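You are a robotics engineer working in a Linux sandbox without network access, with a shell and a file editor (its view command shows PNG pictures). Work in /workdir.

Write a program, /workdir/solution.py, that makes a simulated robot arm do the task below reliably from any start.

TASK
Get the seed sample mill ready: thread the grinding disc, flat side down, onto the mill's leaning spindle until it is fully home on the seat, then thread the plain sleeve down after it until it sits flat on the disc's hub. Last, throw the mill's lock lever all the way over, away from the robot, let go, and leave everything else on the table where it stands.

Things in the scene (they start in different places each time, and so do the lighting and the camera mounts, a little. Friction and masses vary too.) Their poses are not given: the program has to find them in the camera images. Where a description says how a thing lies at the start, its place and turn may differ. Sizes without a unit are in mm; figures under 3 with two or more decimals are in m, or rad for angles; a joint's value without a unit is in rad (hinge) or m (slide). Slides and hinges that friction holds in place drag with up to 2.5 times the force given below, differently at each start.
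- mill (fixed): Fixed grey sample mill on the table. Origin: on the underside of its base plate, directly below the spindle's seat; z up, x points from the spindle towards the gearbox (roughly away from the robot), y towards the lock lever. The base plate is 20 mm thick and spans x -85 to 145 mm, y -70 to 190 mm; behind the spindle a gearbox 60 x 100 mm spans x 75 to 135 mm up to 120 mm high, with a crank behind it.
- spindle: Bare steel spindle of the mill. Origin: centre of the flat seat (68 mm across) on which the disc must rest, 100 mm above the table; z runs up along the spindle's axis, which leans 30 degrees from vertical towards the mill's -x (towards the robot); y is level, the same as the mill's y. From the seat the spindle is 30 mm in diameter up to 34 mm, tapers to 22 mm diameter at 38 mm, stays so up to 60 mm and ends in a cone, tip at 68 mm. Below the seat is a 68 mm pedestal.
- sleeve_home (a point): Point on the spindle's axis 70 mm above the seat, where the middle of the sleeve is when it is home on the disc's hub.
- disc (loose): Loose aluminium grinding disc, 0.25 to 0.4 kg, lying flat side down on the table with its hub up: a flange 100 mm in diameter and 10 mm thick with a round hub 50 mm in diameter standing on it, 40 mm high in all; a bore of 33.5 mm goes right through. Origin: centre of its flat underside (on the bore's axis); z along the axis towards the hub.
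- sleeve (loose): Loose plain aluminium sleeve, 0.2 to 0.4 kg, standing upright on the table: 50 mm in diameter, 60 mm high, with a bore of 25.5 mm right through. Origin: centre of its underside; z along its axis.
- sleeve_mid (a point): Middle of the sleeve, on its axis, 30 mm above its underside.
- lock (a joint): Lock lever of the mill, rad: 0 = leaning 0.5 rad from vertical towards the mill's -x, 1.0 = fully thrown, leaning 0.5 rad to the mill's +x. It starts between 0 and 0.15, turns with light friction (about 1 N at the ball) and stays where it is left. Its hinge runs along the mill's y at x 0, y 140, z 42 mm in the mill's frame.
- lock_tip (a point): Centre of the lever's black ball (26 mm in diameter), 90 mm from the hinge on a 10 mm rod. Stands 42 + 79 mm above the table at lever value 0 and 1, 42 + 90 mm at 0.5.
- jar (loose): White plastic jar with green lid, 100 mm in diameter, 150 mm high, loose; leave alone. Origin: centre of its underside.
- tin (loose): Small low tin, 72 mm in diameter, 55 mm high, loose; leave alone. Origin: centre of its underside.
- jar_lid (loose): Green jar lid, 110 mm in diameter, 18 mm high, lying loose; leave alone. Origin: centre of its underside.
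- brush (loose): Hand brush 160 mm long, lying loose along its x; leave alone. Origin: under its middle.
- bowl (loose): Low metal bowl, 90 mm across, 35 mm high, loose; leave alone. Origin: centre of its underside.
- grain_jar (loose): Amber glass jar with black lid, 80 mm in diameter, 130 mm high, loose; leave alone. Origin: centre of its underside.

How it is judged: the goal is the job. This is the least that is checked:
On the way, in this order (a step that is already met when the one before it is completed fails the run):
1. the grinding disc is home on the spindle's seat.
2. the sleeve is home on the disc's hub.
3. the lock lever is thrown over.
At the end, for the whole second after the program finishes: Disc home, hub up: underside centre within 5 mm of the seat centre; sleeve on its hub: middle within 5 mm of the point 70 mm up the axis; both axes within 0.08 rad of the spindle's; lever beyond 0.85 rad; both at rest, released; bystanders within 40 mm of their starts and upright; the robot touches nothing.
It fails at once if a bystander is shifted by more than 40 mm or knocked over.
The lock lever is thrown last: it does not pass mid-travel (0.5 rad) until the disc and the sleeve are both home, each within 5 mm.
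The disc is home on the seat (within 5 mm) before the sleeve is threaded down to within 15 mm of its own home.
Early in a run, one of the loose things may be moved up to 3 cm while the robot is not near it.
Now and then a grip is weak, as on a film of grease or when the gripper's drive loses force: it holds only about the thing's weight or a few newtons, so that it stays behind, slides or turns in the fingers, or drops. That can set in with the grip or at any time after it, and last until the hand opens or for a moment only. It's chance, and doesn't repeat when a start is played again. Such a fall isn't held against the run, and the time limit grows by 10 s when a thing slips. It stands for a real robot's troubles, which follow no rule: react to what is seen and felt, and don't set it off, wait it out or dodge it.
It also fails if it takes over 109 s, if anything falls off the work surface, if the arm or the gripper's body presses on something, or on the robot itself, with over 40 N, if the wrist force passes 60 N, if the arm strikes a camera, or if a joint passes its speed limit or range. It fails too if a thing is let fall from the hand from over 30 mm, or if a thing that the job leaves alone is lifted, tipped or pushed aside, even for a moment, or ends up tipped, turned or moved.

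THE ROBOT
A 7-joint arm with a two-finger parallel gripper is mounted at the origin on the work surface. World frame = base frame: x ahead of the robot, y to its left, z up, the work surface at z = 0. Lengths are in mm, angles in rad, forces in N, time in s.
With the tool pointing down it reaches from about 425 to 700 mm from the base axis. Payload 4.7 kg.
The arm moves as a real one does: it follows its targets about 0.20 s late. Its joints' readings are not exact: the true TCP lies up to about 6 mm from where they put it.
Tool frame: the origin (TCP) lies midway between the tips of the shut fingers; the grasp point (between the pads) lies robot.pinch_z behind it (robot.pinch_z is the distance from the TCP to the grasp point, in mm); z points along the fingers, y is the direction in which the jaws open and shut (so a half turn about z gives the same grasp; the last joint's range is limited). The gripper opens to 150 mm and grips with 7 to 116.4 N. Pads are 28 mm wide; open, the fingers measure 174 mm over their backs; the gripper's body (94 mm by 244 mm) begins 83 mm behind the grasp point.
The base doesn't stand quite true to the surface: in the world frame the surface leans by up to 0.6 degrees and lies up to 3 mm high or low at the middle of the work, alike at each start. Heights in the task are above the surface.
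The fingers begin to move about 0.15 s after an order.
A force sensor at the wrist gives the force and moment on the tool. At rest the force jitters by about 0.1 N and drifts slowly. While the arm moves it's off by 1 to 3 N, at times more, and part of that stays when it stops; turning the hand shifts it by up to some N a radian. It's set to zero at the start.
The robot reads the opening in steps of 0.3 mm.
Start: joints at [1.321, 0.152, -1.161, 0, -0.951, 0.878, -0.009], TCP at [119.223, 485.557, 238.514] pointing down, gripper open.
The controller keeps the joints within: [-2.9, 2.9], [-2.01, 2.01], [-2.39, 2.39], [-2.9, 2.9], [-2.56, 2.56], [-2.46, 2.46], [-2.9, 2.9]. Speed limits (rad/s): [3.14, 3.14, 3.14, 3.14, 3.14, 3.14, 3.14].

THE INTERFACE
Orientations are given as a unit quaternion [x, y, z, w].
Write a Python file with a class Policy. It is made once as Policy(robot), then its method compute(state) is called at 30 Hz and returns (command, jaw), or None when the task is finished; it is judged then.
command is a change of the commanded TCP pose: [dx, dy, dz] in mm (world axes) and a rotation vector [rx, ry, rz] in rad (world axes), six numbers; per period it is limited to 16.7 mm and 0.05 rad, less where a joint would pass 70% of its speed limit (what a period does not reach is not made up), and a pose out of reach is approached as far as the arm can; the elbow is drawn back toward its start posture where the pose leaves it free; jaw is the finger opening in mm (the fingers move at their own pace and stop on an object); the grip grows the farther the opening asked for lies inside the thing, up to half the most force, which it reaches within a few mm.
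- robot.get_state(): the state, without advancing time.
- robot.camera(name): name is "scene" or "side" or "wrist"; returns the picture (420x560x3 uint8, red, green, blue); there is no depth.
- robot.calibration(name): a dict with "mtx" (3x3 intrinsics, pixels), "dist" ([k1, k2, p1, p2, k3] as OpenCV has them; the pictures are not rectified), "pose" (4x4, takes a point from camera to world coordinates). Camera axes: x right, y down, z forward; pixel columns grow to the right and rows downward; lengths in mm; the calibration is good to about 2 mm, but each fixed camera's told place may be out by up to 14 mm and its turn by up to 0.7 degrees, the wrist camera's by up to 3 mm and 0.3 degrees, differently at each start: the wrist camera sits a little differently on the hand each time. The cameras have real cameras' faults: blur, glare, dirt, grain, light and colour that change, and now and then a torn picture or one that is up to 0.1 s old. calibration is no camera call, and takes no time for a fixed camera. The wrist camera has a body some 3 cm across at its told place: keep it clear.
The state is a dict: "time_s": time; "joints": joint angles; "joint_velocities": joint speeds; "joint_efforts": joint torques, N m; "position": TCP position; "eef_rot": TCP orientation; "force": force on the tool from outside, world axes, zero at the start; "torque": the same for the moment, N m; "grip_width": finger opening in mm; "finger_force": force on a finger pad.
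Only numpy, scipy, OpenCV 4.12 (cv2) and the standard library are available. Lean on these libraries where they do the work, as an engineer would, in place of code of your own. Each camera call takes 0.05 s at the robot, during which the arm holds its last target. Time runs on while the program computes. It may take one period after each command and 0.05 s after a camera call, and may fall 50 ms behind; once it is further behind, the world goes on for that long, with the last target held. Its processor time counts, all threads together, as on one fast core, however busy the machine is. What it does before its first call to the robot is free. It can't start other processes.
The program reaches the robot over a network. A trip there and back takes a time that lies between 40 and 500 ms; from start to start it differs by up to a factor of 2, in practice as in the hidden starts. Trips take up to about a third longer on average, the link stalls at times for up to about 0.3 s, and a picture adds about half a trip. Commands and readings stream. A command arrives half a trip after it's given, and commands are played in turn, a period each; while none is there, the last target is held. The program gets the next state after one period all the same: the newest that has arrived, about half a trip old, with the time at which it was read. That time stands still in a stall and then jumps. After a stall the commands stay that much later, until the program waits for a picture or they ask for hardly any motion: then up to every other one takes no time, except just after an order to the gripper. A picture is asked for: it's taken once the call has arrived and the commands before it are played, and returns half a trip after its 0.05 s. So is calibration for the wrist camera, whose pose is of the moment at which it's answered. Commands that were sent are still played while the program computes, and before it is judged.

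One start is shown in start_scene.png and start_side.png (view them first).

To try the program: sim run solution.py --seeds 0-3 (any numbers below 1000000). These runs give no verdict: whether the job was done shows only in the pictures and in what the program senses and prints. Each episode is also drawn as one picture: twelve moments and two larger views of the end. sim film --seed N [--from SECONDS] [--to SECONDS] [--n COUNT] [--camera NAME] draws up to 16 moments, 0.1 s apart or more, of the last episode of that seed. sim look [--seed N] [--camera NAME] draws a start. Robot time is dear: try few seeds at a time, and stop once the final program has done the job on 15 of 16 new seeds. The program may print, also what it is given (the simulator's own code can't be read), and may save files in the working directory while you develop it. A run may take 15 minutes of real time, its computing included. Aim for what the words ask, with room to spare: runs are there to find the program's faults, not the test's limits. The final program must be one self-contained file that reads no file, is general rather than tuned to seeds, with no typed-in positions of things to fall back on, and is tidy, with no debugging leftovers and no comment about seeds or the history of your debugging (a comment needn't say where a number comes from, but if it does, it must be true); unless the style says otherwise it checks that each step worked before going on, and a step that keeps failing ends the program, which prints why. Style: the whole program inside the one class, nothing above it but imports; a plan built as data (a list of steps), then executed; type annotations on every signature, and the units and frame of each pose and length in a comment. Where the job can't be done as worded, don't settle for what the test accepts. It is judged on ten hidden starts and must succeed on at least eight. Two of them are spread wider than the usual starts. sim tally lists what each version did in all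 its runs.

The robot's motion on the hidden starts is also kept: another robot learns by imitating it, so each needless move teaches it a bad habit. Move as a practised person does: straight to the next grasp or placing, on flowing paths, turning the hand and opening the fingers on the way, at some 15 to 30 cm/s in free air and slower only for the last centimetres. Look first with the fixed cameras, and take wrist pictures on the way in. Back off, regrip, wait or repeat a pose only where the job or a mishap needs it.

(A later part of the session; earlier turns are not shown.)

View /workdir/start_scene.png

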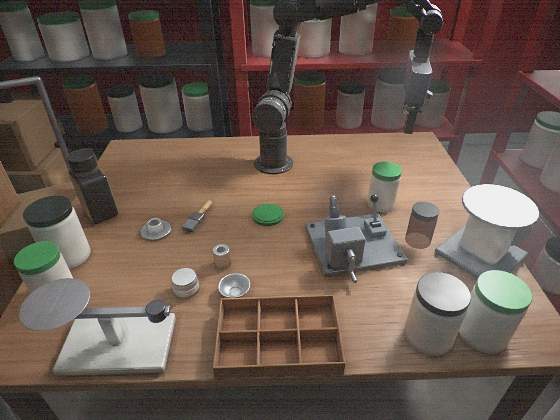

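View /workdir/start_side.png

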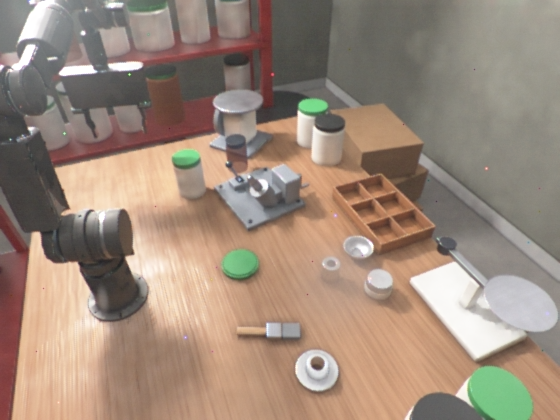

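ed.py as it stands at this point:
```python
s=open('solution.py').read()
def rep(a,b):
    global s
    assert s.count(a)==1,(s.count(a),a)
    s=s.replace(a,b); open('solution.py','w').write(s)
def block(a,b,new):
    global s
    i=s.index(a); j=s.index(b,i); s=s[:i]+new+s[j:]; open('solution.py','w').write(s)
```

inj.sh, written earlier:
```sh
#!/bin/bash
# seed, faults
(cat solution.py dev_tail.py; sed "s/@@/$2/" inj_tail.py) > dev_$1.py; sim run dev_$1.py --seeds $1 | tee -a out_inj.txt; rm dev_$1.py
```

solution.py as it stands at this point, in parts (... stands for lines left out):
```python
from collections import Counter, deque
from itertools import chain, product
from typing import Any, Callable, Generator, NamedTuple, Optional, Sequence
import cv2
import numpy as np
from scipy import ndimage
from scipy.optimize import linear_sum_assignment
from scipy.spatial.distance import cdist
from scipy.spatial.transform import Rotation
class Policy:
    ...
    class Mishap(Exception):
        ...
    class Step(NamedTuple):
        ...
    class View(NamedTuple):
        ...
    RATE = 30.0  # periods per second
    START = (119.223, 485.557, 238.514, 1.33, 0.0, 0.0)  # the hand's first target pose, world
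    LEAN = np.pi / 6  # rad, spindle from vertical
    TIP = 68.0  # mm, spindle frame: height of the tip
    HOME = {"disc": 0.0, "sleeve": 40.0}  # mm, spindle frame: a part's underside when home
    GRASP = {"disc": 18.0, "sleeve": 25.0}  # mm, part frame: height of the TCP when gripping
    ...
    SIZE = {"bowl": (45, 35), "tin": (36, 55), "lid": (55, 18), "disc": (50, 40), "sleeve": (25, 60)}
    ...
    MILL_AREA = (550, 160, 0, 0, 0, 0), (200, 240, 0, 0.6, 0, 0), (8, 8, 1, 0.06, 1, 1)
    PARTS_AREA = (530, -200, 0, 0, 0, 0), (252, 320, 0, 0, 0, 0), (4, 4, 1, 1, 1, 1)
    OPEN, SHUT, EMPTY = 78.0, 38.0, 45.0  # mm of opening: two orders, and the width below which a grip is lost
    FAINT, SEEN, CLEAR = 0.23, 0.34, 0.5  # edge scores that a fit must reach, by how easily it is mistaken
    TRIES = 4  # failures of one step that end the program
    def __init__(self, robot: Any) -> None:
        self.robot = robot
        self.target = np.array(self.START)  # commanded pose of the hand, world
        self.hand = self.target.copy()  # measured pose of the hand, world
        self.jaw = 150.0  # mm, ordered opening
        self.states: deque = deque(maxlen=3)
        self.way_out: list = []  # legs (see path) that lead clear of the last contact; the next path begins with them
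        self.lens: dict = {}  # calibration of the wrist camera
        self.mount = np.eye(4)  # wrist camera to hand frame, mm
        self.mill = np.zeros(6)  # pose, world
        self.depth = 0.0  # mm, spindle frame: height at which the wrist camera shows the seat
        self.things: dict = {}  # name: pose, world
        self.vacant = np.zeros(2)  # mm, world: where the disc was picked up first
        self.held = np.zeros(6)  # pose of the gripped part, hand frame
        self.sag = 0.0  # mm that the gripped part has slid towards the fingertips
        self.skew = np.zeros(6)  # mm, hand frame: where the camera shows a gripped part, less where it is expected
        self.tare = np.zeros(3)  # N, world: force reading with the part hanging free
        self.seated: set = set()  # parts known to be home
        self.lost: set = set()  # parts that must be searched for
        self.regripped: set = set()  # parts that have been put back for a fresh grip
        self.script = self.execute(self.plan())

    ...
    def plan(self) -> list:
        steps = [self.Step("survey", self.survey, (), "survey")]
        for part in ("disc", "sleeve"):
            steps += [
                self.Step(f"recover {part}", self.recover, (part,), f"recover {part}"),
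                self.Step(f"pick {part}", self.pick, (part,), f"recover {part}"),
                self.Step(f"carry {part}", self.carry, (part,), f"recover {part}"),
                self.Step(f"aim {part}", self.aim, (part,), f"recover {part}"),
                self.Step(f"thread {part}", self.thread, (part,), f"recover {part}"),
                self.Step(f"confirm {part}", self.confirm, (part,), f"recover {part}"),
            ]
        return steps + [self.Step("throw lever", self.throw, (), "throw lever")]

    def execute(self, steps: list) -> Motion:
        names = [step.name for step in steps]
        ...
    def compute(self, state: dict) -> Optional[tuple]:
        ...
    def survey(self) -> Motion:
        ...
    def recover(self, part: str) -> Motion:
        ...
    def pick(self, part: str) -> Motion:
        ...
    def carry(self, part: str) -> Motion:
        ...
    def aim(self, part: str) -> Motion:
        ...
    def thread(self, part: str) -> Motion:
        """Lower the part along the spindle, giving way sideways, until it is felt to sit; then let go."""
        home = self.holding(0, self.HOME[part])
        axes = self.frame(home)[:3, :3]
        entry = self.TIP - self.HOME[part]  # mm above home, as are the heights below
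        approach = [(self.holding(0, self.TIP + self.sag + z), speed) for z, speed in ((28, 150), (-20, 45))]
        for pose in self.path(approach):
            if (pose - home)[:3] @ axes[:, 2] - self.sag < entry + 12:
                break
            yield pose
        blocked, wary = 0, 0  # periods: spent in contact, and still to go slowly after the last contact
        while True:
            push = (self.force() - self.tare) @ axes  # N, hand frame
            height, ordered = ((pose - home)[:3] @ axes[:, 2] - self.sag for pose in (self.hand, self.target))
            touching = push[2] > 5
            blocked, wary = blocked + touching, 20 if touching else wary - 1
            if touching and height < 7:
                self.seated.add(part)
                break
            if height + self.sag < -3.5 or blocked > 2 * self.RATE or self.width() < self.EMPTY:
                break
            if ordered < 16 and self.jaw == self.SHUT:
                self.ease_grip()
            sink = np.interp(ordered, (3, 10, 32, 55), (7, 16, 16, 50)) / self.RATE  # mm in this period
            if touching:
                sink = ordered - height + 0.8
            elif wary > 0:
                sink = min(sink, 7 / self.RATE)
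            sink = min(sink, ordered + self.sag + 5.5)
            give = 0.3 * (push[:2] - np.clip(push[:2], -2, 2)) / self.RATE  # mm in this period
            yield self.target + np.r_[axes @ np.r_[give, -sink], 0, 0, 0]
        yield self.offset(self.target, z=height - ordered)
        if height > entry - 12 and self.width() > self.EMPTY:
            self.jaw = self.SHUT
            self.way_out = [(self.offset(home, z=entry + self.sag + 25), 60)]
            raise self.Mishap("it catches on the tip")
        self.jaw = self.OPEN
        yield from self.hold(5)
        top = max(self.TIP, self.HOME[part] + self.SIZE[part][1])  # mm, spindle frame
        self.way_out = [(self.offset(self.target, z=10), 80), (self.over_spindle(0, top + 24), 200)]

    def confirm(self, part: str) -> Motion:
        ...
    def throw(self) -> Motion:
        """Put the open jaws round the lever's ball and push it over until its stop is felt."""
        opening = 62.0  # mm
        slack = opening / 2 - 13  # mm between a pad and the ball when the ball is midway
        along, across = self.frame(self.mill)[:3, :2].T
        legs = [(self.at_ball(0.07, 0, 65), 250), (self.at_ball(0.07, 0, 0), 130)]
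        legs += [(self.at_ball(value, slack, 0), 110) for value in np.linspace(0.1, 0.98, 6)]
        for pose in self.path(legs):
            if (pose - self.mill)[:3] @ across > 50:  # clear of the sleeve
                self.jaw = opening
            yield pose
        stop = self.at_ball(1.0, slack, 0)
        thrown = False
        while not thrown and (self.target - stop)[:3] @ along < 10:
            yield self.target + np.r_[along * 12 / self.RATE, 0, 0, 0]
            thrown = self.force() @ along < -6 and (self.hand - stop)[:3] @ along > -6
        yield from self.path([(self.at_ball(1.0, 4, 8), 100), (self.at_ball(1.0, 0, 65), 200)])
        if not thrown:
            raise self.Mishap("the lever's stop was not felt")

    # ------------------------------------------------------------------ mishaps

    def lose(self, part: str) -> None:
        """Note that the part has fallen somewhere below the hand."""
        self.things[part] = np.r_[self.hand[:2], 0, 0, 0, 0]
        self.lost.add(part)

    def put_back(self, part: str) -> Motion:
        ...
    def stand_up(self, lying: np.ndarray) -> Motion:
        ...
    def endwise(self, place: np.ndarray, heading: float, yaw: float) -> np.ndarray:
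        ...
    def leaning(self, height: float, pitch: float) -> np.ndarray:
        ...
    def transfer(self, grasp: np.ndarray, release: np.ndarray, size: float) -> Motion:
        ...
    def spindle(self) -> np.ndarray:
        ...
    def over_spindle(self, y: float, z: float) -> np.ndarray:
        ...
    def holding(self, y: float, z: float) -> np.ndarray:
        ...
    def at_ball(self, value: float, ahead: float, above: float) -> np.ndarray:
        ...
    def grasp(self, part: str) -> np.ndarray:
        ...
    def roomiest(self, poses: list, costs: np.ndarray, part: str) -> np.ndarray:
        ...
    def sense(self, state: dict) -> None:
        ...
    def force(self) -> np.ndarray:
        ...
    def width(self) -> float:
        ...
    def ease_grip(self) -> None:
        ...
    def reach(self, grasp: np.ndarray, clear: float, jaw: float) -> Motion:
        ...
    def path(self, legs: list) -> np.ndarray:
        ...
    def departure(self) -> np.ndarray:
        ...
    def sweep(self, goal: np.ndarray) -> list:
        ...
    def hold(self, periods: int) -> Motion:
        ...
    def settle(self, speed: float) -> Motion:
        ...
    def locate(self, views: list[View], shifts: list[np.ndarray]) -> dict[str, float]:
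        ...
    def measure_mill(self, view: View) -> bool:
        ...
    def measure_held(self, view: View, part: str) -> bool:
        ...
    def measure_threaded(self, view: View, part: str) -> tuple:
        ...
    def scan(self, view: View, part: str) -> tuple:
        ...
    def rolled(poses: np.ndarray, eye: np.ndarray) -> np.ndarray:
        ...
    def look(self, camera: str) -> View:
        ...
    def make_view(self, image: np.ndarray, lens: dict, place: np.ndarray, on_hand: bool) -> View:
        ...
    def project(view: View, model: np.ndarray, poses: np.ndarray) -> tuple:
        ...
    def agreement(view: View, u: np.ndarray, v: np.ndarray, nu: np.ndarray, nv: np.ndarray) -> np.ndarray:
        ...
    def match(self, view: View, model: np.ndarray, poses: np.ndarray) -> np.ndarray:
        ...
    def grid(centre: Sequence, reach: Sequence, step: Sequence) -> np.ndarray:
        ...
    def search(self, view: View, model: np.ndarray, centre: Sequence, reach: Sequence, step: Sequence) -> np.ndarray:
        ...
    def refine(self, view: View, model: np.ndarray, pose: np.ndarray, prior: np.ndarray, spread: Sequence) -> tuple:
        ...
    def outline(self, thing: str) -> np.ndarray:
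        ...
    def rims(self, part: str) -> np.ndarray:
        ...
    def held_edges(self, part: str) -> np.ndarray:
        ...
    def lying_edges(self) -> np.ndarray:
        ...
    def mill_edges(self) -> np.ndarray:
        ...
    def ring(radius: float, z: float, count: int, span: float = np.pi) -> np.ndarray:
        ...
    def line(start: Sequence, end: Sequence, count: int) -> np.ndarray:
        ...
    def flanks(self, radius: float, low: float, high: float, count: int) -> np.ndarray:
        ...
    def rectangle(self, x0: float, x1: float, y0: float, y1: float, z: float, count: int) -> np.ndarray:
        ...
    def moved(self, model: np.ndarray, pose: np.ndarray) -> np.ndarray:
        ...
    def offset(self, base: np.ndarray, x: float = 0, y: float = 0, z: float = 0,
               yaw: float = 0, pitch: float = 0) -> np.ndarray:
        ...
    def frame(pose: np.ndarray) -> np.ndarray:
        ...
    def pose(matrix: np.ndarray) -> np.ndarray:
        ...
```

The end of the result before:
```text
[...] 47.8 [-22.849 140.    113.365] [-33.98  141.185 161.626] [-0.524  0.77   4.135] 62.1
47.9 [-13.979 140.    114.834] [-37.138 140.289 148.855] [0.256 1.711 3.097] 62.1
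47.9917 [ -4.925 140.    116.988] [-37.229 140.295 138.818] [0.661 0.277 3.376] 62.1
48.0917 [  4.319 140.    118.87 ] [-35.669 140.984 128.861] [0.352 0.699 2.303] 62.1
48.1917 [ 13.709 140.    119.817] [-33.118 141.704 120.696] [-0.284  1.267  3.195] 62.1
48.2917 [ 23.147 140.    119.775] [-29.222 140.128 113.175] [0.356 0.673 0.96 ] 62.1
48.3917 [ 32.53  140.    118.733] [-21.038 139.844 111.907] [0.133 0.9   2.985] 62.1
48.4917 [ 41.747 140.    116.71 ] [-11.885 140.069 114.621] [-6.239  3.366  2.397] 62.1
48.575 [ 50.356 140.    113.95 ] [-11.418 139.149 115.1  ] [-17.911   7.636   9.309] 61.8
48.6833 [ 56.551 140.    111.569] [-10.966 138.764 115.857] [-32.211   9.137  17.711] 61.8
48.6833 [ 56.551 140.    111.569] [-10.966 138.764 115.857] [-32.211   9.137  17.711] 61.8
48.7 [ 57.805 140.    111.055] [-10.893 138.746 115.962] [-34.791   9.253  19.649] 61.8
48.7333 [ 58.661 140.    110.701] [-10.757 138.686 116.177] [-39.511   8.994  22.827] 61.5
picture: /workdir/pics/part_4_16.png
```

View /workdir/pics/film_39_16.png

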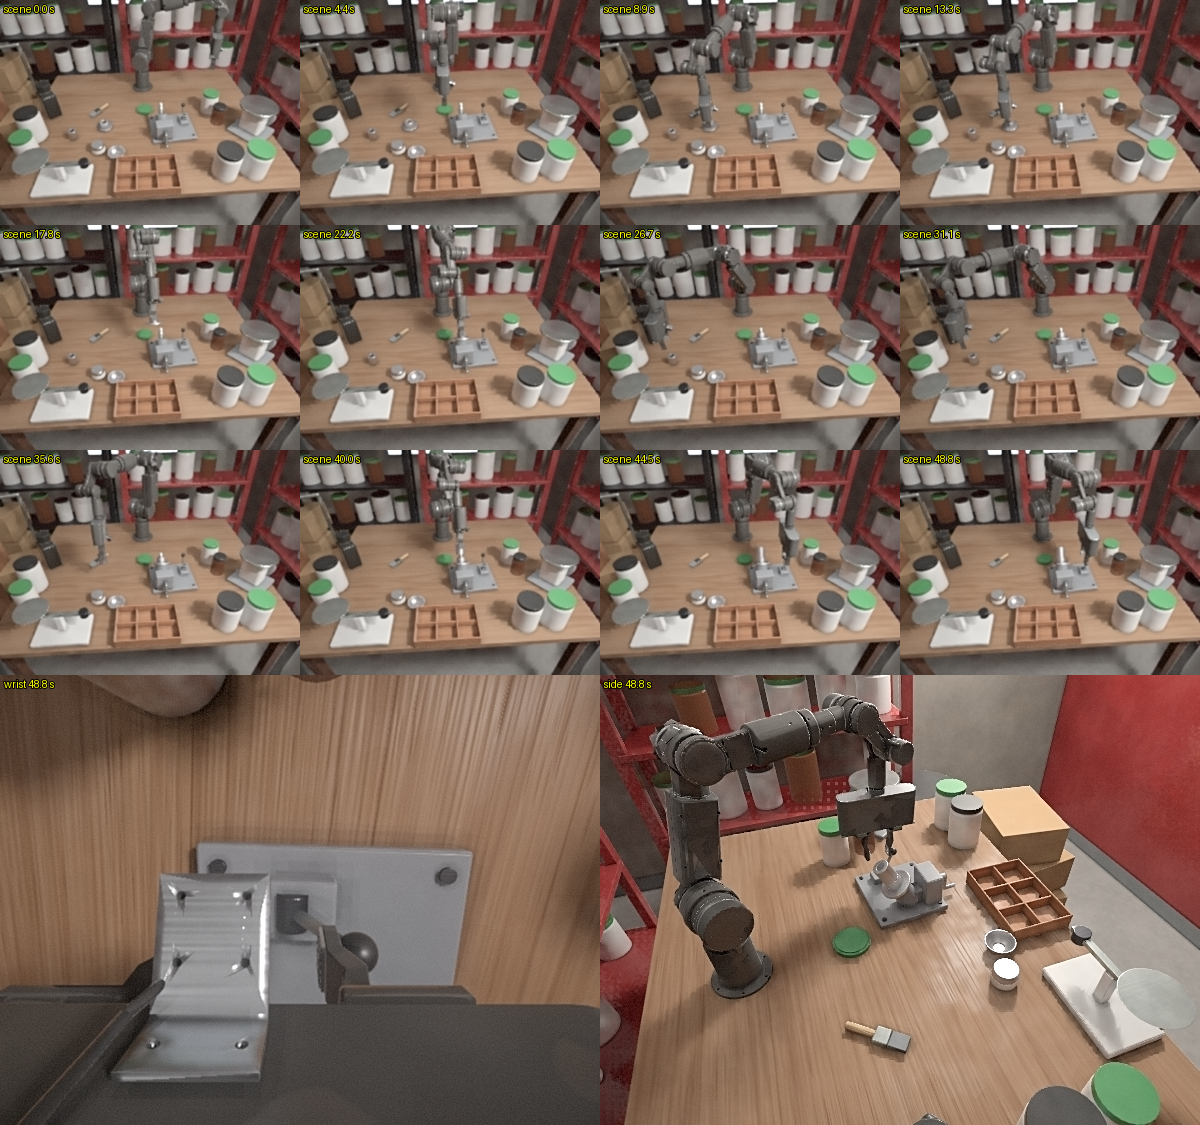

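```bash
cd /workdir; python3 - <<'E'
from ed import *
rep('''        return steps + [self.Step("throw lever", self.throw, (), "throw lever")]''','''        return steps + [
            self.Step("throw lever", self.throw, (), "throw lever"),
            self.Step("confirm lever", self.confirm_lever, (), "throw lever"),
        ]''')
rep('''        self.seated: set = set()  # parts known to be home
''','''        self.lever = 0.07  # rad: the lever's value, at first the middle of its starting range
        self.thrown = False  # whether the lever's far stop has been felt
        self.seated: set = set()  # parts known to be home
''')
block("        legs = [(self.at_ball(0.07","        for pose in self.path(legs):",'''        legs = [(self.at_ball(self.lever, 0, 65), 250), (self.at_ball(self.lever, 0, 0), 130)]
        legs += [(self.at_ball(value, slack, 0), 110) for value in np.linspace(self.lever, 0.98, 6)]
''')
block("        thrown = False\n        while","    # ------------------------------------------------------------------ mishaps",'''        for _ in range(60):
            step = np.clip(11 - (self.target - stop)[:3] @ along, 0, 10 / self.RATE)  # mm
            yield self.target + np.r_[step * along, 0, 0, 0]
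            self.thrown = self.force() @ along < -5 and (self.hand - stop)[:3] @ along > -5
            if self.thrown:
                break
        self.lever = 1.0
        yield from self.path([(self.at_ball(1.0, 4, 8), 100), (self.at_ball(1.0, 0, 65), 200)])

    def confirm_lever(self) -> Motion:
        """If the lever's stop was not felt, look where the ball is."""
        if self.thrown:
            return
        yield from self.path([(self.offset(self.mill, 0, 75, 235, yaw=np.pi / 2), 200)])
        yield from self.settle(15)
        values = np.linspace(0, 1, 51)
        slack = self.grid(np.zeros(6), (3, 5, 0, 0, 0, 0), np.ones(6))  # mm
        poses = np.vstack([self.offset(self.at_ball(value, 0, 0), z=self.robot.pinch_z) + slack for value in values])
        scores = self.match(self.look("wrist"), self.ring(13, 0, 32), poses).reshape(len(values), -1).max(axis=1)
        if scores.max() < self.CLEAR:
            raise self.Mishap("its ball is not to be seen")
        self.lever = values[scores.argmax()]
        if self.lever < 0.9:
            raise self.Mishap(f"it stands at {self.lever:.2f} rad")

''')
rep("if ordered < 16 and","if ordered < 21 and")
E
cat >> inj_tail.py <<'E'
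    fake=set(FAULT.pop('fake',()))
    def measure_held(s,v,part):
        return super().measure_held(v,part) and part not in s.fake
    def throw(s):
        if 'short' in s.fake:
            s.fake.discard('short'); ab=s.at_ball; s.at_ball=lambda v,a,b: ab(min(v,.6),a,b)
            yield from super().throw(); del s.at_ball; s.thrown=False
        else:
            yield from super().throw()
            if 'numb' in s.fake: s.thrown=False
    def confirm_lever(s):
        m=s.match; s.match=lambda *a:(r:=m(*a),s.note('ball',r.max()))[0]
        try: yield from super().confirm_lever()
        finally: s.note('lever value',s.lever); del s.match
E
(./inj.sh 16 "{'fake':['disc','short','numb']}" > o1 &  ./inj.sh 11 "{'fake':['sleeve','numb'],'sleeve':('slide',35,5,1.15)}" > o2 & wait); cat o1 o2
```

```text
seed 16: ran (63.13 s, 0.93 s of it while the program computed)
  peaks (forces smoothed over 0.04 s; joint_speed as a share of its limit): {'wrist_N': 18.64, 'joint_speed': 0.38}
  printed:
    data/r3200869683.pkl
    1.5 survey [501.   104.5    0.09] {'bowl': array([ 718., -152.]), 'tin': array([ 678., -256.]), 'lid': array([326.,  12.]), 'disc': array([ 478., -248.]), 'sleeve': array([ 566., -416.])}
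    6.5 pick [ 459.7  -218.89   -0.24    0.     -0.     -0.  ] 0.5
    11.8 measure_mill [486.77 100.29  -6.92   0.07   0.     0.  ] 0.59
    11.8 measure_held [ -0.62  -0.   -21.45   0.    -0.     0.  ] 0.52
    12.2 measure_mill [485.96 100.22  -6.72   0.06   0.     0.  ] 0.58
    12.2 measure_held [ -0.6   -0.   -21.38   0.    -0.     0.  ] 0.52
    aim disc: it sits askew in the fingers
    19.9 pick [ 459.54 -220.62   -0.19    0.      0.     -0.  ] 0.54
    22.3 WEAK DRIVE 14.224446291482309
    carry disc: it slipped out of the fingers
    24.0 pick [ 457.87 -218.91   -0.37    0.      0.     -0.  ] 0.55
    28.9 measure_mill [487.65 100.16  -6.82   0.06   0.     0.  ] 0.63
    28.9 measure_held [ -1.42  -0.2  -20.52   0.    -0.     0.  ] 0.54
    34.2 thread disc True end [ 0.13 -0.1   1.27 -0.17  1.48  7.07  4.46] maxlat 2.8 ax on way 0.8 peak 11.2
    38.5 pick [ 545.35 -422.04   -0.07    0.      0.      0.  ] 0.64
    44.5 measure_held [ -0.83  -0.23 -35.31  -0.     0.     0.  ] 0.63
    49.2 thread sleeve True end [ 0.66  0.11  6.21 -5.12  0.62  5.08 11.95] maxlat 6.4 ax on way 8.4 peak 12.4
    54.9 lever [14.46 -0.49]
    56.7 ball 0.668641
    56.7 lever value 0.76
    confirm lever: it stands at 0.76 rad
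    60.1 lever [  2.55 -10.35]
    61.7 ball 0.78329134
    61.7 lever value 1.0
    Done: the disc and the sleeve are home and the lever is thrown.
seed 16 drawn, picture: /workdir/pics/film_41_16.png
1 run
seed 11: ran (52.69 s, 0.78 s of it while the program computed)
  peaks (forces smoothed over 0.04 s; joint_speed as a share of its limit): {'wrist_N': 25.18, 'joint_speed': 0.41}
  printed:
    data/r3200924529.pkl
    1.4 survey [455.   237.5   -0.23] {'bowl': array([ 690., -184.]), 'tin': array([ 702., -340.]), 'lid': array([382.,  12.]), 'disc': array([ 506., -184.]), 'sleeve': array([ 590., -344.])}
    6.1 pick [ 506.4  -205.55   -0.09    0.      0.     -0.  ] 0.47
    11.5 measure_mill [458.32 229.15  -5.18  -0.25   0.    -0.  ] 0.53
    11.5 measure_held [  0.07  -1.42 -24.76   0.    -0.     0.  ] 0.53
    16.4 thread disc True end [ 0.29 -0.18  5.07 -0.82  0.63  6.28 14.76] maxlat 2.6 ax on way 0.6 peak 16.8
    20.6 pick [ 584.49 -342.02   -0.09    0.     -0.      0.  ] 0.59
    23.7 INJECT sleeve ('slide', 35, 5, 1.15) [ 558.96 -280.27  121.75]
    26.9 measure_held [  0.54  -1.39 -26.43   0.     0.     0.  ] 0.49
    27.2 measure_held [  0.54  -1.38 -26.38   0.     0.     0.  ] 0.5
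    aim sleeve: it sits askew in the fingers
    35.6 pick [ 508.14 -205.33   -0.09    0.      0.      0.  ] 0.58
    41.4 measure_held [  0.72  -1.38 -24.07   0.     0.     0.  ] 0.47
    45.3 thread sleeve True end [ 1.07 -0.43  5.11  2.25 -0.15  5.64 14.44] maxlat 2.6 ax on way 1.2 peak 13.3
    49.7 lever [ -0.7  -10.67]
    51.3 ball 0.6820948
    51.3 lever value 1.0
    Done: the disc and the sleeve are home and the lever is thrown.
seed 11 drawn, picture: /workdir/pics/film_42_11.png
1 run
```

```bash
cd /workdir; python3 - <<'E'
from ed import *
rep("if touching and height < 7:","if touching and height < 10:")
rep("(3, 10, 32, 55), (7, 16, 16, 50)","(4, 11, 32, 55), (7, 16, 16, 50)")
E
cat solution.py; awk 'length>120{print FILENAME": "FNR": "length}' solution.py
```

```text
from collections import Counter, deque
from itertools import chain, product
from typing import Any, Callable, Generator, NamedTuple, Optional, Sequence

import cv2
import numpy as np
from scipy import ndimage
from scipy.optimize import linear_sum_assignment
from scipy.spatial.distance import cdist
from scipy.spatial.transform import Rotation


class Policy:
    """Threads the disc and the sleeve onto the mill's spindle, then throws the lock lever.

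    A pose is [x, y, z, yaw, pitch, roll] in mm and rad (Euler ZYX), in the world frame unless
    said otherwise. The hand frame lies at the TCP: z points back up the fingers, the jaws move
    along y and the wrist camera sits towards +x. An edge model has one row per edge point:
    its place (mm) and its unit tangent, both in the frame of the thing.
    """

    Motion = Generator[np.ndarray, None, None]  # yields one target pose of the hand per period

    class Mishap(Exception):
        """A step's check failed."""

    class Step(NamedTuple):
        name: str
        action: Callable
        arguments: tuple
        fallback: str  # the step to resume from after a mishap

    class View(NamedTuple):
        tensor: np.ndarray  # per pixel: xx, xy, yy of the colour gradient
        edges: np.ndarray  # per pixel: cos and sin of twice the edge normal, times its salience
        clear: np.ndarray  # per pixel: 1 where the hand does not block the view
        matrix: np.ndarray  # 3x4, world (mm) to undistorted pixels
        eye: np.ndarray  # the camera's place, mm, world

    RATE = 30.0  # periods per second
    START = (119.223, 485.557, 238.514, 1.33, 0.0, 0.0)  # the hand's first target pose, world
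    LEAN = np.pi / 6  # rad, spindle from vertical
    TIP = 68.0  # mm, spindle frame: height of the tip
    HOME = {"disc": 0.0, "sleeve": 40.0}  # mm, spindle frame: a part's underside when home
    GRASP = {"disc": 18.0, "sleeve": 25.0}  # mm, part frame: height of the TCP when gripping
    # mm: radius and height of the round things that stand where the parts do
    SIZE = {"bowl": (45, 35), "tin": (36, 55), "lid": (55, 18), "disc": (50, 40), "sleeve": (25, 60)}
    # Stretches of table that the fixed cameras search: centre, reach and step of a lattice of poses, world
    MILL_AREA = (550, 160, 0, 0, 0, 0), (200, 240, 0, 0.6, 0, 0), (8, 8, 1, 0.06, 1, 1)
    PARTS_AREA = (530, -200, 0, 0, 0, 0), (252, 320, 0, 0, 0, 0), (4, 4, 1, 1, 1, 1)
    OPEN, SHUT, EMPTY = 78.0, 38.0, 45.0  # mm of opening: two orders, and the width below which a grip is lost
    FAINT, SEEN, CLEAR = 0.23, 0.34, 0.5  # edge scores that a fit must reach, by how easily it is mistaken
    TRIES = 4  # failures of one step that end the program

    def __init__(self, robot: Any) -> None:
        self.robot = robot
        self.target = np.array(self.START)  # commanded pose of the hand, world
        self.hand = self.target.copy()  # measured pose of the hand, world
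        self.jaw = 150.0  # mm, ordered opening
        self.states: deque = deque(maxlen=3)
        self.way_out: list = []  # legs (see path) that lead clear of the last contact; the next path begins with them
        self.lens: dict = {}  # calibration of the wrist camera
        self.mount = np.eye(4)  # wrist camera to hand frame, mm
        self.mill = np.zeros(6)  # pose, world
        self.depth = 0.0  # mm, spindle frame: height at which the wrist camera shows the seat
        self.things: dict = {}  # name: pose, world
        self.vacant = np.zeros(2)  # mm, world: where the disc was picked up first
        self.held = np.zeros(6)  # pose of the gripped part, hand frame
        self.sag = 0.0  # mm that the gripped part has slid towards the fingertips
        self.skew = np.zeros(6)  # mm, hand frame: where the camera shows a gripped part, less where it is expected
        self.tare = np.zeros(3)  # N, world: force reading with the part hanging free
        self.lever = 0.07  # rad: the lever's value, at first the middle of its starting range
        self.thrown = False  # whether the lever's far stop has been felt
        self.seated: set = set()  # parts known to be home
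        self.lost: set = set()  # parts that must be searched for
        self.regripped: set = set()  # parts that have been put back for a fresh grip
        self.script = self.execute(self.plan())

    # ------------------------------------------------------------------ plan

    def plan(self) -> list:
        steps = [self.Step("survey", self.survey, (), "survey")]
        for part in ("disc", "sleeve"):
            steps += [
                self.Step(f"recover {part}", self.recover, (part,), f"recover {part}"),
                self.Step(f"pick {part}", self.pick, (part,), f"recover {part}"),
                self.Step(f"carry {part}", self.carry, (part,), f"recover {part}"),
                self.Step(f"aim {part}", self.aim, (part,), f"recover {part}"),
                self.Step(f"thread {part}", self.thread, (part,), f"recover {part}"),
                self.Step(f"confirm {part}", self.confirm, (part,), f"recover {part}"),
            ]
        return steps + [
            self.Step("throw lever", self.throw, (), "throw lever"),
            self.Step("confirm lever", self.confirm_lever, (), "throw lever"),
        ]

    def execute(self, steps: list) -> Motion:
        names = [step.name for step in steps]
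        failures: Counter = Counter()
        index = 0
        while index < len(steps):
            step = steps[index]
            try:
                yield from step.action(*step.arguments)
                index += 1
            except self.Mishap as mishap:
                failures[step.name] += 1
                print(f"{step.name}: {mishap}")
                if failures[step.name] >= self.TRIES:
                    print(f"Giving up: '{step.name}' failed {self.TRIES} times.")
                    return
                index = names.index(step.fallback)
        print("Done: the disc and the sleeve are home and the lever is thrown.")

    def compute(self, state: dict) -> Optional[tuple]:
        self.sense(state)
        pose = next(self.script, None)
        if pose is None:
            return None
        turn = Rotation.from_euler("ZYX", pose[3:]) * Rotation.from_euler("ZYX", self.target[3:]).inv()
        command = np.r_[pose[:3] - self.target[:3], turn.as_rotvec()]
        self.target = pose.copy()
        return command, self.jaw

    # ------------------------------------------------------------------ steps

    def survey(self) -> Motion:
        """Find the mill and the loose things with the fixed cameras."""
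        self.lens = self.robot.calibration("wrist")
        self.sense(self.robot.get_state())
        self.mount = np.linalg.inv(self.frame(self.hand)) @ np.asarray(self.lens["pose"])
        views = [self.look("scene"), self.look("side")]
        model = self.outline("mill")
        poses = self.grid(*self.MILL_AREA)
        scores = np.array([self.match(view, model, poses) for view in views])
        rough = poses[scores.max(axis=0).argmax()]
        mills = [self.search(view, model, rough, (48, 48, 0, 0.06, 0, 0), (3, 3, 1, 0.02, 1, 1)) for view in views]
        self.mill = np.mean(mills, axis=0)
        certainty = self.locate(views, [mill - self.mill for mill in mills]) | {"mill": scores.max()}
        for thing in ("mill", *self.HOME):
            if certainty[thing] < self.FAINT:
                raise self.Mishap(f"the fixed cameras do not show the {thing}")
        yield self.target

    def recover(self, part: str) -> Motion:
        """After a mishap, get the part standing at a known place: put it back, or search for it and stand it up."""
        if self.jaw == self.SHUT and self.width() > self.EMPTY:
            yield from self.put_back(part)
        if part not in self.lost:
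            return
        self.jaw = self.OPEN
        x, y = self.things[part][:2]
        for shift in (-90, -270, 90):  # mm, world y
            overview = np.array([np.clip(x, 420, 560), np.clip(y + shift, -430, 150), 300, 1.4, 0, 0])
            yield from self.path([(overview, 250)])
            yield from self.settle(15)
            found, score, lying = self.scan(self.look("wrist"), part)
            if score > self.SEEN:
                break
        else:
            raise self.Mishap("it is nowhere to be seen in a pose that can be gripped")
        self.things[part] = found
        if lying:
            yield from self.stand_up(found)
        self.lost.discard(part)

    def pick(self, part: str) -> Motion:
        """Grip the part from above. The wrist picture is taken late, as things may be moved while the hand is far."""
        self.jaw = self.OPEN
        expected = self.things[part]
        grasp = self.grasp(part)
        top = self.SIZE[part][1] - self.GRASP[part]  # mm, hand frame: the part's top when gripped
        near = self.offset(grasp, x=-30, y=52, z=top + 38)  # shows the part beside the camera's bracket
        way = near - self.departure()
        far = np.linalg.norm(way[:2]) > 130 or way[2] < -50
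        legs = self.sweep(self.offset(grasp, x=-20, y=85, z=160)) if far else []
        yield from self.path(legs + [(near, 220)])
        yield from self.settle(20)
        model = self.rims(part)
        for _ in range(2):
            view = self.look("wrist")
            rough = self.search(view, model[::2], expected, (66, 66, 0, 0, 0, 0), (2, 2, 1, 1, 1, 1))
            found, score = self.refine(view, model, rough, rough, (30, 30, 0.5, 0.001, 0.002, 0.002))
            if score > self.SEEN:
                break
        else:
            self.lost.add(part)
            raise self.Mishap("it is not where it was expected")
        self.things[part] = found
        if not self.vacant.any():
            self.vacant = found[:2]
        grasp = self.grasp(part)
        yield from self.reach(grasp, top + 24, self.SHUT)
        aside = (np.linalg.inv(self.frame(self.hand)) @ self.frame(found))[0, 3]
        self.held, self.sag = np.array([aside, 0, -self.GRASP[part], 0, 0, 0]), 0.0
        self.way_out = [(self.offset(grasp, z=15), 50), (self.offset(grasp, z=85), 180)]

    def carry(self, part: str) -> Motion:
        """Bring the part beside the spindle's tip, where the wrist camera looks down the spindle."""
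        for pose in chain(self.path([(self.holding(-80, self.TIP + 32), 260)]), self.settle(15)):
            if self.width() < self.EMPTY:
                lifted = self.hand - self.things[part]
                if np.linalg.norm(lifted[:2]) > 40 or lifted[2] > self.SIZE[part][1] + 45:  # else it stayed behind
                    self.lose(part)
                raise self.Mishap("it slipped out of the fingers")
            yield pose

    def aim(self, part: str) -> Motion:
        """Measure the spindle and the gripped part in one picture, so that the camera's errors cancel."""
        for _ in range(2):
            view = self.look("wrist")
            self.tare = self.states[-1]["force"]
            if self.width() < self.EMPTY:
                self.lose(part)
                raise self.Mishap("it slipped out of the fingers")
            if part == "disc" and not self.measure_mill(view):
                fault = "the wrist camera does not show the mill"
            elif not self.measure_held(view, part) and part not in self.regripped:
                fault = "it sits askew in the fingers"
            else:
                return
            yield self.target
        raise self.Mishap(fault)

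    def thread(self, part: str) -> Motion:
        """Lower the part along the spindle, giving way sideways, until it is felt to sit; then let go."""
        home = self.holding(0, self.HOME[part])
        axes = self.frame(home)[:3, :3]
        entry = self.TIP - self.HOME[part]  # mm above home, as are the heights below
        approach = [(self.holding(0, self.TIP + self.sag + z), speed) for z, speed in ((28, 150), (-20, 45))]
        for pose in self.path(approach):
            if (pose - home)[:3] @ axes[:, 2] - self.sag < entry + 12:
                break
            yield pose
        blocked, wary = 0, 0  # periods: spent in contact, and still to go slowly after the last contact
        while True:
            push = (self.force() - self.tare) @ axes  # N, hand frame
            height, ordered = ((pose - home)[:3] @ axes[:, 2] - self.sag for pose in (self.hand, self.target))
            touching = push[2] > 5
            blocked, wary = blocked + touching, 20 if touching else wary - 1
            if touching and height < 10:
                self.seated.add(part)
                break
            if height + self.sag < -3.5 or blocked > 2 * self.RATE or self.width() < self.EMPTY:
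                break
            if ordered < 21 and self.jaw == self.SHUT:
                self.ease_grip()
            sink = np.interp(ordered, (4, 11, 32, 55), (7, 16, 16, 50)) / self.RATE  # mm in this period
            if touching:
                sink = ordered - height + 0.8
            elif wary > 0:
                sink = min(sink, 7 / self.RATE)
            sink = min(sink, ordered + self.sag + 5.5)
            give = 0.3 * (push[:2] - np.clip(push[:2], -2, 2)) / self.RATE  # mm in this period
            yield self.target + np.r_[axes @ np.r_[give, -sink], 0, 0, 0]
        yield self.offset(self.target, z=height - ordered)
        if height > entry - 12 and self.width() > self.EMPTY:
            self.jaw = self.SHUT
            self.way_out = [(self.offset(home, z=entry + self.sag + 25), 60)]
            raise self.Mishap("it catches on the tip")
        self.jaw = self.OPEN
        yield from self.hold(5)
        top = max(self.TIP, self.HOME[part] + self.SIZE[part][1])  # mm, spindle frame
        self.way_out = [(self.offset(self.target, z=10), 80), (self.over_spindle(0, top + 24), 200)]

    def confirm(self, part: str) -> Motion:
        """If the part was not felt to sit, look down the spindle to see whether it is home."""
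        if part in self.seated:
            return
        yield from self.path([(self.over_spindle(-80, 135), 200)])
        yield from self.settle(15)
        found, score = self.measure_threaded(self.look("wrist"), part)
        if score < self.CLEAR:  # the disc's hub alone looks somewhat like a sleeve
            self.lose(part)
            raise self.Mishap("it is not on the spindle")
        if found[2] > self.HOME[part] + 12:
            self.things[part] = self.offset(self.spindle(), *found[:3])
            raise self.Mishap("it hangs on the spindle short of home")
        self.seated.add(part)

    def throw(self) -> Motion:
        """Put the open jaws round the lever's ball and push it over until its stop is felt."""
        opening = 62.0  # mm
        slack = opening / 2 - 13  # mm between a pad and the ball when the ball is midway
        along, across = self.frame(self.mill)[:3, :2].T
        legs = [(self.at_ball(self.lever, 0, 65), 250), (self.at_ball(self.lever, 0, 0), 130)]
< truncated lines 287-539 >
...th, found[3], 0, 0]
        for name in self.things.keys() - {"disc"}:
            self.things[name] = self.things[name] + (mill - self.mill) * (1, 1, 0, 0, 0, 0)
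        self.mill = mill
        return True

    def measure_held(self, view: View, part: str) -> bool:
        """Find how the part sits in the fingers; tells whether it sits well enough to be threaded."""
        view = view._replace(matrix=view.matrix @ self.frame(self.hand))  # fits are now in the hand frame
        model = self.held_edges(part)
        expected = self.held + (self.skew if part == "sleeve" else 0)
        play = 5 if part == "disc" else 1  # mm sideways: little of the sleeve shows, so it relies on the skew
        rough = self.search(view, model, expected - (0, 0, 15, 0, 0, 0), (play, play, 18, 0, 0, 0), (1, 1, 1.5, 1, 1, 1))
        found, score = self.refine(view, model, rough, expected, (play / 2, play / 2, 10, 0.001, 0.003, 0.003))
        if score < self.FAINT:
            return False
        if part == "disc":
            self.skew = (found - self.held) * (1, 1, 0, 0, 0, 0)
        drop = expected[2] - found[2] - 4  # mm; a firmly held part shows about 4 mm low
        self.sag = drop if drop > 6 else 0.0
        return self.sag < 16

    def measure_threaded(self, view: View, part: str) -> tuple:
        """Pose (spindle frame) and score of a part on the spindle."""
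        view = view._replace(matrix=view.matrix @ self.frame(self.offset(self.spindle(), z=self.depth)))
        model = self.rims(part)
        span = (self.TIP - self.HOME[part]) / 2  # mm
        rough = self.search(view, model, (0, 0, self.TIP - span - 3, 0, 0, 0), (8, 8, span + 3, 0, 0, 0), (1, 1, 2, 1, 1, 1))
        return self.refine(view, model, rough, rough, (5, 5, 10, 0.001, 0.003, 0.003))

    def scan(self, view: View, part: str) -> tuple:
        """Search a wrist view for a fallen part; gives its pose (world), the score and whether it lies on its side."""
        places = self.grid((*view.eye[:2], 0, 0, 0, 0), (280, 200, 0, 0, 0, 0), (3.5, 3.5, 1, 1, 1, 1))
        places = places[np.hypot(places[:, 0], places[:, 1]) < 730]  # within reach
        x, y, _ = ((places[:, :3] - self.mill[:3]) @ self.frame(self.mill)[:3, :3]).T  # mm, mill frame
        plate = (abs(x - 30) < 115) & (abs(y - 60) < 130)
        places[plate, 2] = 20
        others = np.array([self.things[name][:2] for name in ("bowl", "tin", "lid")])
        places = places[~(plate & (x > -45) & (y > -55)) & (cdist(places[:, :2], others).min(axis=1) > 35)]
        model = self.rims(part)
        place = places[self.match(view, model[::2], places).argmax()]
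        tilt = 0.3 if part == "disc" else 0.002  # rad: the disc may lean on something
        rough = self.search(view, model, place, (4, 4, 10, 0, tilt, tilt), (1, 1, 5, 1, 0.1, 0.1))
        found, score = self.refine(view, model, rough, rough, (30, 30, 10, 0.001, tilt, tilt))
        # The picture tells depth poorly: a leaning disc has its rim on the table, a level part lies on its support.
        lean = np.hypot(*found[4:])
        found[2:] = (50 * np.sin(lean), *found[3:]) if lean > 0.12 else place[2:]
        if part == "disc":
            return found, score, False
        model = self.lying_edges()
        poses = np.vstack([places + (0, 0, 25, yaw, 0, 0) for yaw in np.linspace(0, np.pi, 15, endpoint=False)])
        best = poses[self.match(view, model[::2], self.rolled(poses, view.eye)).argmax()]
        poses = self.grid(best, (5, 5, 0, 0.16, 0, 0), (1, 1, 1, 0.04, 1, 1))
        scores = self.match(view, model, self.rolled(poses, view.eye))
        if scores.max() > score:
            return poses[scores.argmax()], float(scores.max()), True
        return found, score, False

    @staticmethod
    def rolled(poses: np.ndarray, eye: np.ndarray) -> np.ndarray:
        """Level poses (world) rolled about their x axes until z faces the eye (mm, world)."""
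        x, y, z = (eye - poses[:, :3]).T
        return np.c_[poses[:, :5], np.arctan2(x * np.sin(poses[:, 3]) - y * np.cos(poses[:, 3]), z)]

    # ------------------------------------------------------------------ edge fitting

    def look(self, camera: str) -> View:
        image = self.robot.camera(camera)
        if camera == "wrist":
            self.sense(self.robot.get_state())
            if np.linalg.norm((self.hand - self.target)[:3]) > 6:  # what the arm did not reach is not made up
                self.target = self.hand.copy()
            return self.make_view(image, self.lens, self.frame(self.hand) @ self.mount, True)
        calibration = self.robot.calibration(camera)
        return self.make_view(image, calibration, np.asarray(calibration["pose"]), False)

    def make_view(self, image: np.ndarray, lens: dict, place: np.ndarray, on_hand: bool) -> View:
        """Edge maps of a picture; place takes the camera frame to the world (4x4, mm)."""
        intrinsics = np.asarray(lens["mtx"])
        image = cv2.undistort(image, intrinsics, np.asarray(lens["dist"]))
        lab = cv2.cvtColor(image.astype(np.float32) / 255, cv2.COLOR_RGB2Lab)
        lab = cv2.GaussianBlur(lab, (0, 0), 1.1 if on_hand else 0.8)
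        lab[..., 1:] = 1.5 * cv2.GaussianBlur(lab[..., 1:], (0, 0), 0.7)
        gx, gy = cv2.Scharr(lab, -1, 1, 0), cv2.Scharr(lab, -1, 0, 1)
        xx, xy, yy = (np.einsum("ijk,ijk->ij", a, b) for a, b in ((gx, gx), (gx, gy), (gy, gy)))
        energy = xx + yy
        clutter = 4 * np.median(energy[::3, ::3]) + 0.5 * cv2.GaussianBlur(energy, (0, 0), 4) + 1
        clear = np.ones_like(energy)
        if on_hand:
            clear[292:] = clear[168:, 138:264] = 0  # the gripper's body and the camera's bracket
            if self.jaw == self.OPEN:
                clear[226:, 307:365] = 0  # the finger beside the bracket
        edges = np.dstack([xx - yy, 2 * xy]) * (clear / (energy + clutter))[..., None]
        return self.View(np.dstack([xx, xy, yy]), edges, clear, intrinsics @ np.linalg.inv(place)[:3], place[:3, 3])

    @staticmethod
    def project(view: View, model: np.ndarray, poses: np.ndarray) -> tuple:
        """Column, row and unit normal of each edge point in the picture, one array row per pose."""
        turn = view.matrix[:, :3] @ Rotation.from_euler("ZYX", poses[:, 3:]).as_matrix()
        shift = view.matrix[:, :3] @ poses[:, :3].T + view.matrix[:, 3:]
        turn, shift, model = (a.astype(np.float32) for a in (turn.transpose(1, 0, 2), shift, model))
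        u, v, w = turn @ model[:, :3].T + shift[..., None]
        du, dv, dw = turn @ model[:, 3:].T
        u, v = u / w, v / w
        nu, nv = dv - v * dw, u * dw - du
        length = np.sqrt(nu * nu + nv * nv) + 1e-6
        return u, v, nu / length, nv / length

    @staticmethod
    def agreement(view: View, u: np.ndarray, v: np.ndarray, nu: np.ndarray, nv: np.ndarray) -> np.ndarray:
        """From -1 to 1: how clearly the picture has an edge with the given normal at each pixel."""
        edge = cv2.remap(view.edges, u, v, cv2.INTER_LINEAR)
        return edge[..., 0] * (nu * nu - nv * nv) + 2 * edge[..., 1] * nu * nv

    def match(self, view: View, model: np.ndarray, poses: np.ndarray) -> np.ndarray:
        """Mean edge agreement of the model at each pose."""
        batches = np.array_split(poses, len(poses) // 1000 + 1)
        return np.concatenate([self.agreement(view, *self.project(view, model, b)).mean(axis=1) for b in batches])

    @staticmethod
    def grid(centre: Sequence, reach: Sequence, step: Sequence) -> np.ndarray:
        """Poses on a lattice round a centre; all three are given per pose coordinate (mm, rad)."""
        axes = [c + s * np.arange(-round(r / s), round(r / s) + 1) for c, r, s in zip(centre, reach, step)]
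        return np.stack(np.meshgrid(*axes, indexing="ij"), axis=-1).reshape(-1, 6).astype(float)

    def search(self, view: View, model: np.ndarray, centre: Sequence, reach: Sequence, step: Sequence) -> np.ndarray:
        """The best matching pose on a lattice."""
        poses = self.grid(centre, reach, step)
        return poses[self.match(view, model, poses).argmax()]

    def refine(self, view: View, model: np.ndarray, pose: np.ndarray, prior: np.ndarray, spread: Sequence) -> tuple:
        """Pull the model onto the nearest edges, held to a prior pose by its spread (mm, rad); gives pose and score."""
        nudge = np.array([0.2, 0.2, 0.2, 0.002, 0.002, 0.002])  # mm, rad
        stiffness = 1 / np.asarray(spread)
        for reach in (3.0, 2.0, 2.0, 1.5, 1.5):  # pixels
            u, v, nu, nv = self.project(view, model, np.vstack([pose, pose + np.diag(nudge)]))
            slope = ((u[1:] - u[0]) * nu[0] + (v[1:] - v[0]) * nv[0]).T / nudge
            u, v, nu, nv = (a[0, :, None] for a in (u, v, nu, nv))
            steps = np.linspace(-reach - 1, reach + 1, 41, dtype=np.float32)
            tensor = cv2.remap(view.tensor, u + nu * steps, v + nv * steps, cv2.INTER_CUBIC)
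            across = (tensor * np.dstack([nu * nu, 2 * nu * nv, nv * nv])).sum(axis=2)
            miss = steps[(across * np.exp(-0.5 * (steps / reach) ** 2)).argmax(axis=1), None]
            weight = self.agreement(view, u + nu * miss, v + nv * miss, nu, nv).clip(0) / np.hypot(2, 4 * miss / reach)
            system = np.vstack([slope * weight, np.diag(stiffness)])
            pose = pose + np.linalg.lstsq(system, np.r_[(miss * weight)[:, 0], (prior - pose) * stiffness], rcond=None)[0]
        u, v, nu, nv = self.project(view, model, pose[None])
        shown = cv2.remap(view.clear, u, v, cv2.INTER_NEAREST).sum()
        return pose, float(self.agreement(view, u, v, nu, nv).sum() / max(shown, len(model) / 4))

    # ------------------------------------------------------------------ edge models

    def outline(self, thing: str) -> np.ndarray:
        """What a fixed camera sees of a thing; for the round ones the camera lies towards +x."""
        ring, flanks, half = self.ring, self.flanks, np.pi / 2
        return np.vstack({
            "disc": [ring(50, 10, 24, 2.3), ring(50, 0, 8, 1.2), ring(25, 40, 14), ring(16.75, 40, 14),
                     flanks(25, 12, 38, 2), ring(25, 10, 6, half)],
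            "sleeve": [ring(25, 60, 18), ring(12.75, 60, 14), flanks(25, 3, 57, 4), ring(25, 0, 6, half)],
            "tin": [ring(36, 55, 24), flanks(36, 3, 52, 4), ring(36, 0, 10, half)],
            "bowl": [ring(45, 35, 32)],
            "lid": [ring(55, 18, 20), ring(55, 0, 8, half)],
            "mill": [self.rectangle(-85, 145, -70, 190, 20, 10), self.rectangle(75, 135, -50, 50, 120, 4)],
        }[thing])

    def rims(self, part: str) -> np.ndarray:
        """What the wrist camera sees of a part from above."""
        if part == "disc":
            return np.vstack([self.ring(50, 10, 72), self.ring(25, 40, 40), self.ring(16.75, 40, 32)])
        return np.vstack([self.ring(25, 60, 48), self.ring(12.75, 60, 32)])

    def held_edges(self, part: str) -> np.ndarray:
        """What the wrist camera, which lies towards +x, can see of a part between the fingers."""
        if part == "disc":
            return self.rims(part)
        return np.vstack([self.ring(25, 60, 48), self.ring(25, 0, 48, 1.3)])

    def lying_edges(self) -> np.ndarray:
        """The sleeve with its middle at the origin and its axis along x, seen from +z: outline and streaks of sheen."""
        edges = [self.flanks(25, -28, 28, 24), self.ring(25, -30, 20, 1.4), self.ring(25, 30, 20, 1.4)]
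        edges += [self.line((x, y, -26), (x, y, 26), 8) for x, y in self.ring(25, 0, 6, 0.9)[:, :2]]
        return self.moved(np.vstack(edges), np.array([0, 0, 0, 0, -np.pi / 2, 0]))

    def mill_edges(self) -> np.ndarray:
        """What the wrist camera sees of the bare mill when it looks down the spindle."""
        line = self.line
        spindle = np.vstack([self.ring(34, 0, 56), self.ring(15, 34, 24), self.ring(11, 60, 20)])
        edges = [self.moved(spindle, np.array([0, 0, 100, 0, -self.LEAN, 0])),
                 line((-85, -65, 0), (-85, 130, 0), 20), line((-84.5, -65, 19.5), (-84.5, 130, 19.5), 20),
                 line((-80, -69.5, 19.5), (140, -69.5, 19.5), 30), line((144.5, 70, 19.5), (144.5, 140, 19.5), 10),
                 line((134, -45, 118.5), (134, 45, 118.5), 20)]
        for y in (-50, 50):  # the gearbox's sides, short of its rounded corners
            edges += [line((80, y, 117), (130, y, 117), 10), line((78, y, 60), (78, y, 115), 6)]
        return np.vstack(edges)

    @staticmethod
    def ring(radius: float, z: float, count: int, span: float = np.pi) -> np.ndarray:
        """A level circle about the z axis (mm), or its arc within span (rad) of +x."""
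        angle = span * ((2 * np.arange(count) + 1) / count - 1)
        cos, sin = np.cos(angle), np.sin(angle)
        return np.c_[radius * cos, radius * sin, np.full(count, z), -sin, cos, np.zeros(count)]

    @staticmethod
    def line(start: Sequence, end: Sequence, count: int) -> np.ndarray:
        """A straight edge between two points (mm)."""
        along = np.subtract(end, start, dtype=float)
        share = (np.arange(count)[:, None] + 0.5) / count
        return np.c_[start + share * along, np.tile(along / np.linalg.norm(along), (count, 1))]

    def flanks(self, radius: float, low: float, high: float, count: int) -> np.ndarray:
        """The two sides of an upright cylinder (mm) seen from +x."""
        return np.vstack([self.line((0, y, low), (0, y, high), count) for y in (-radius, radius)])

    def rectangle(self, x0: float, x1: float, y0: float, y1: float, z: float, count: int) -> np.ndarray:
        """A level rectangle (mm) with count points a side."""
        corners = [(x0, y0, z), (x1, y0, z), (x1, y1, z), (x0, y1, z)]
        return np.vstack([self.line(corners[i - 1], corners[i], count) for i in range(4)])

    # ------------------------------------------------------------------ poses

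    def moved(self, model: np.ndarray, pose: np.ndarray) -> np.ndarray:
        """An edge model carried into the frame in which the pose is given."""
        turn = self.frame(pose)[:3, :3]
        return np.c_[model[:, :3] @ turn.T + pose[:3], model[:, 3:] @ turn.T]

    def offset(self, base: np.ndarray, x: float = 0, y: float = 0, z: float = 0,
               yaw: float = 0, pitch: float = 0) -> np.ndarray:
        """A pose shifted (mm) and then turned (rad) in its own frame."""
        return self.pose(self.frame(base) @ self.frame(np.array([x, y, z, yaw, pitch, 0.0])))

    @staticmethod
    def frame(pose: np.ndarray) -> np.ndarray:
        """The 4x4 matrix of a pose."""
        matrix = np.eye(4)
        matrix[:3, :3] = Rotation.from_euler("ZYX", pose[3:]).as_matrix()
        matrix[:3, 3] = pose[:3]
        return matrix

    @staticmethod
    def pose(matrix: np.ndarray) -> np.ndarray:
        """The pose of a 4x4 matrix."""
        return np.r_[matrix[:3, 3], Rotation.from_matrix(matrix[:3, :3]).as_euler("ZYX")]
solution.py: 362: 123
solution.py: 551: 121
solution.py: 566: 125
solution.py: 683: 122
```

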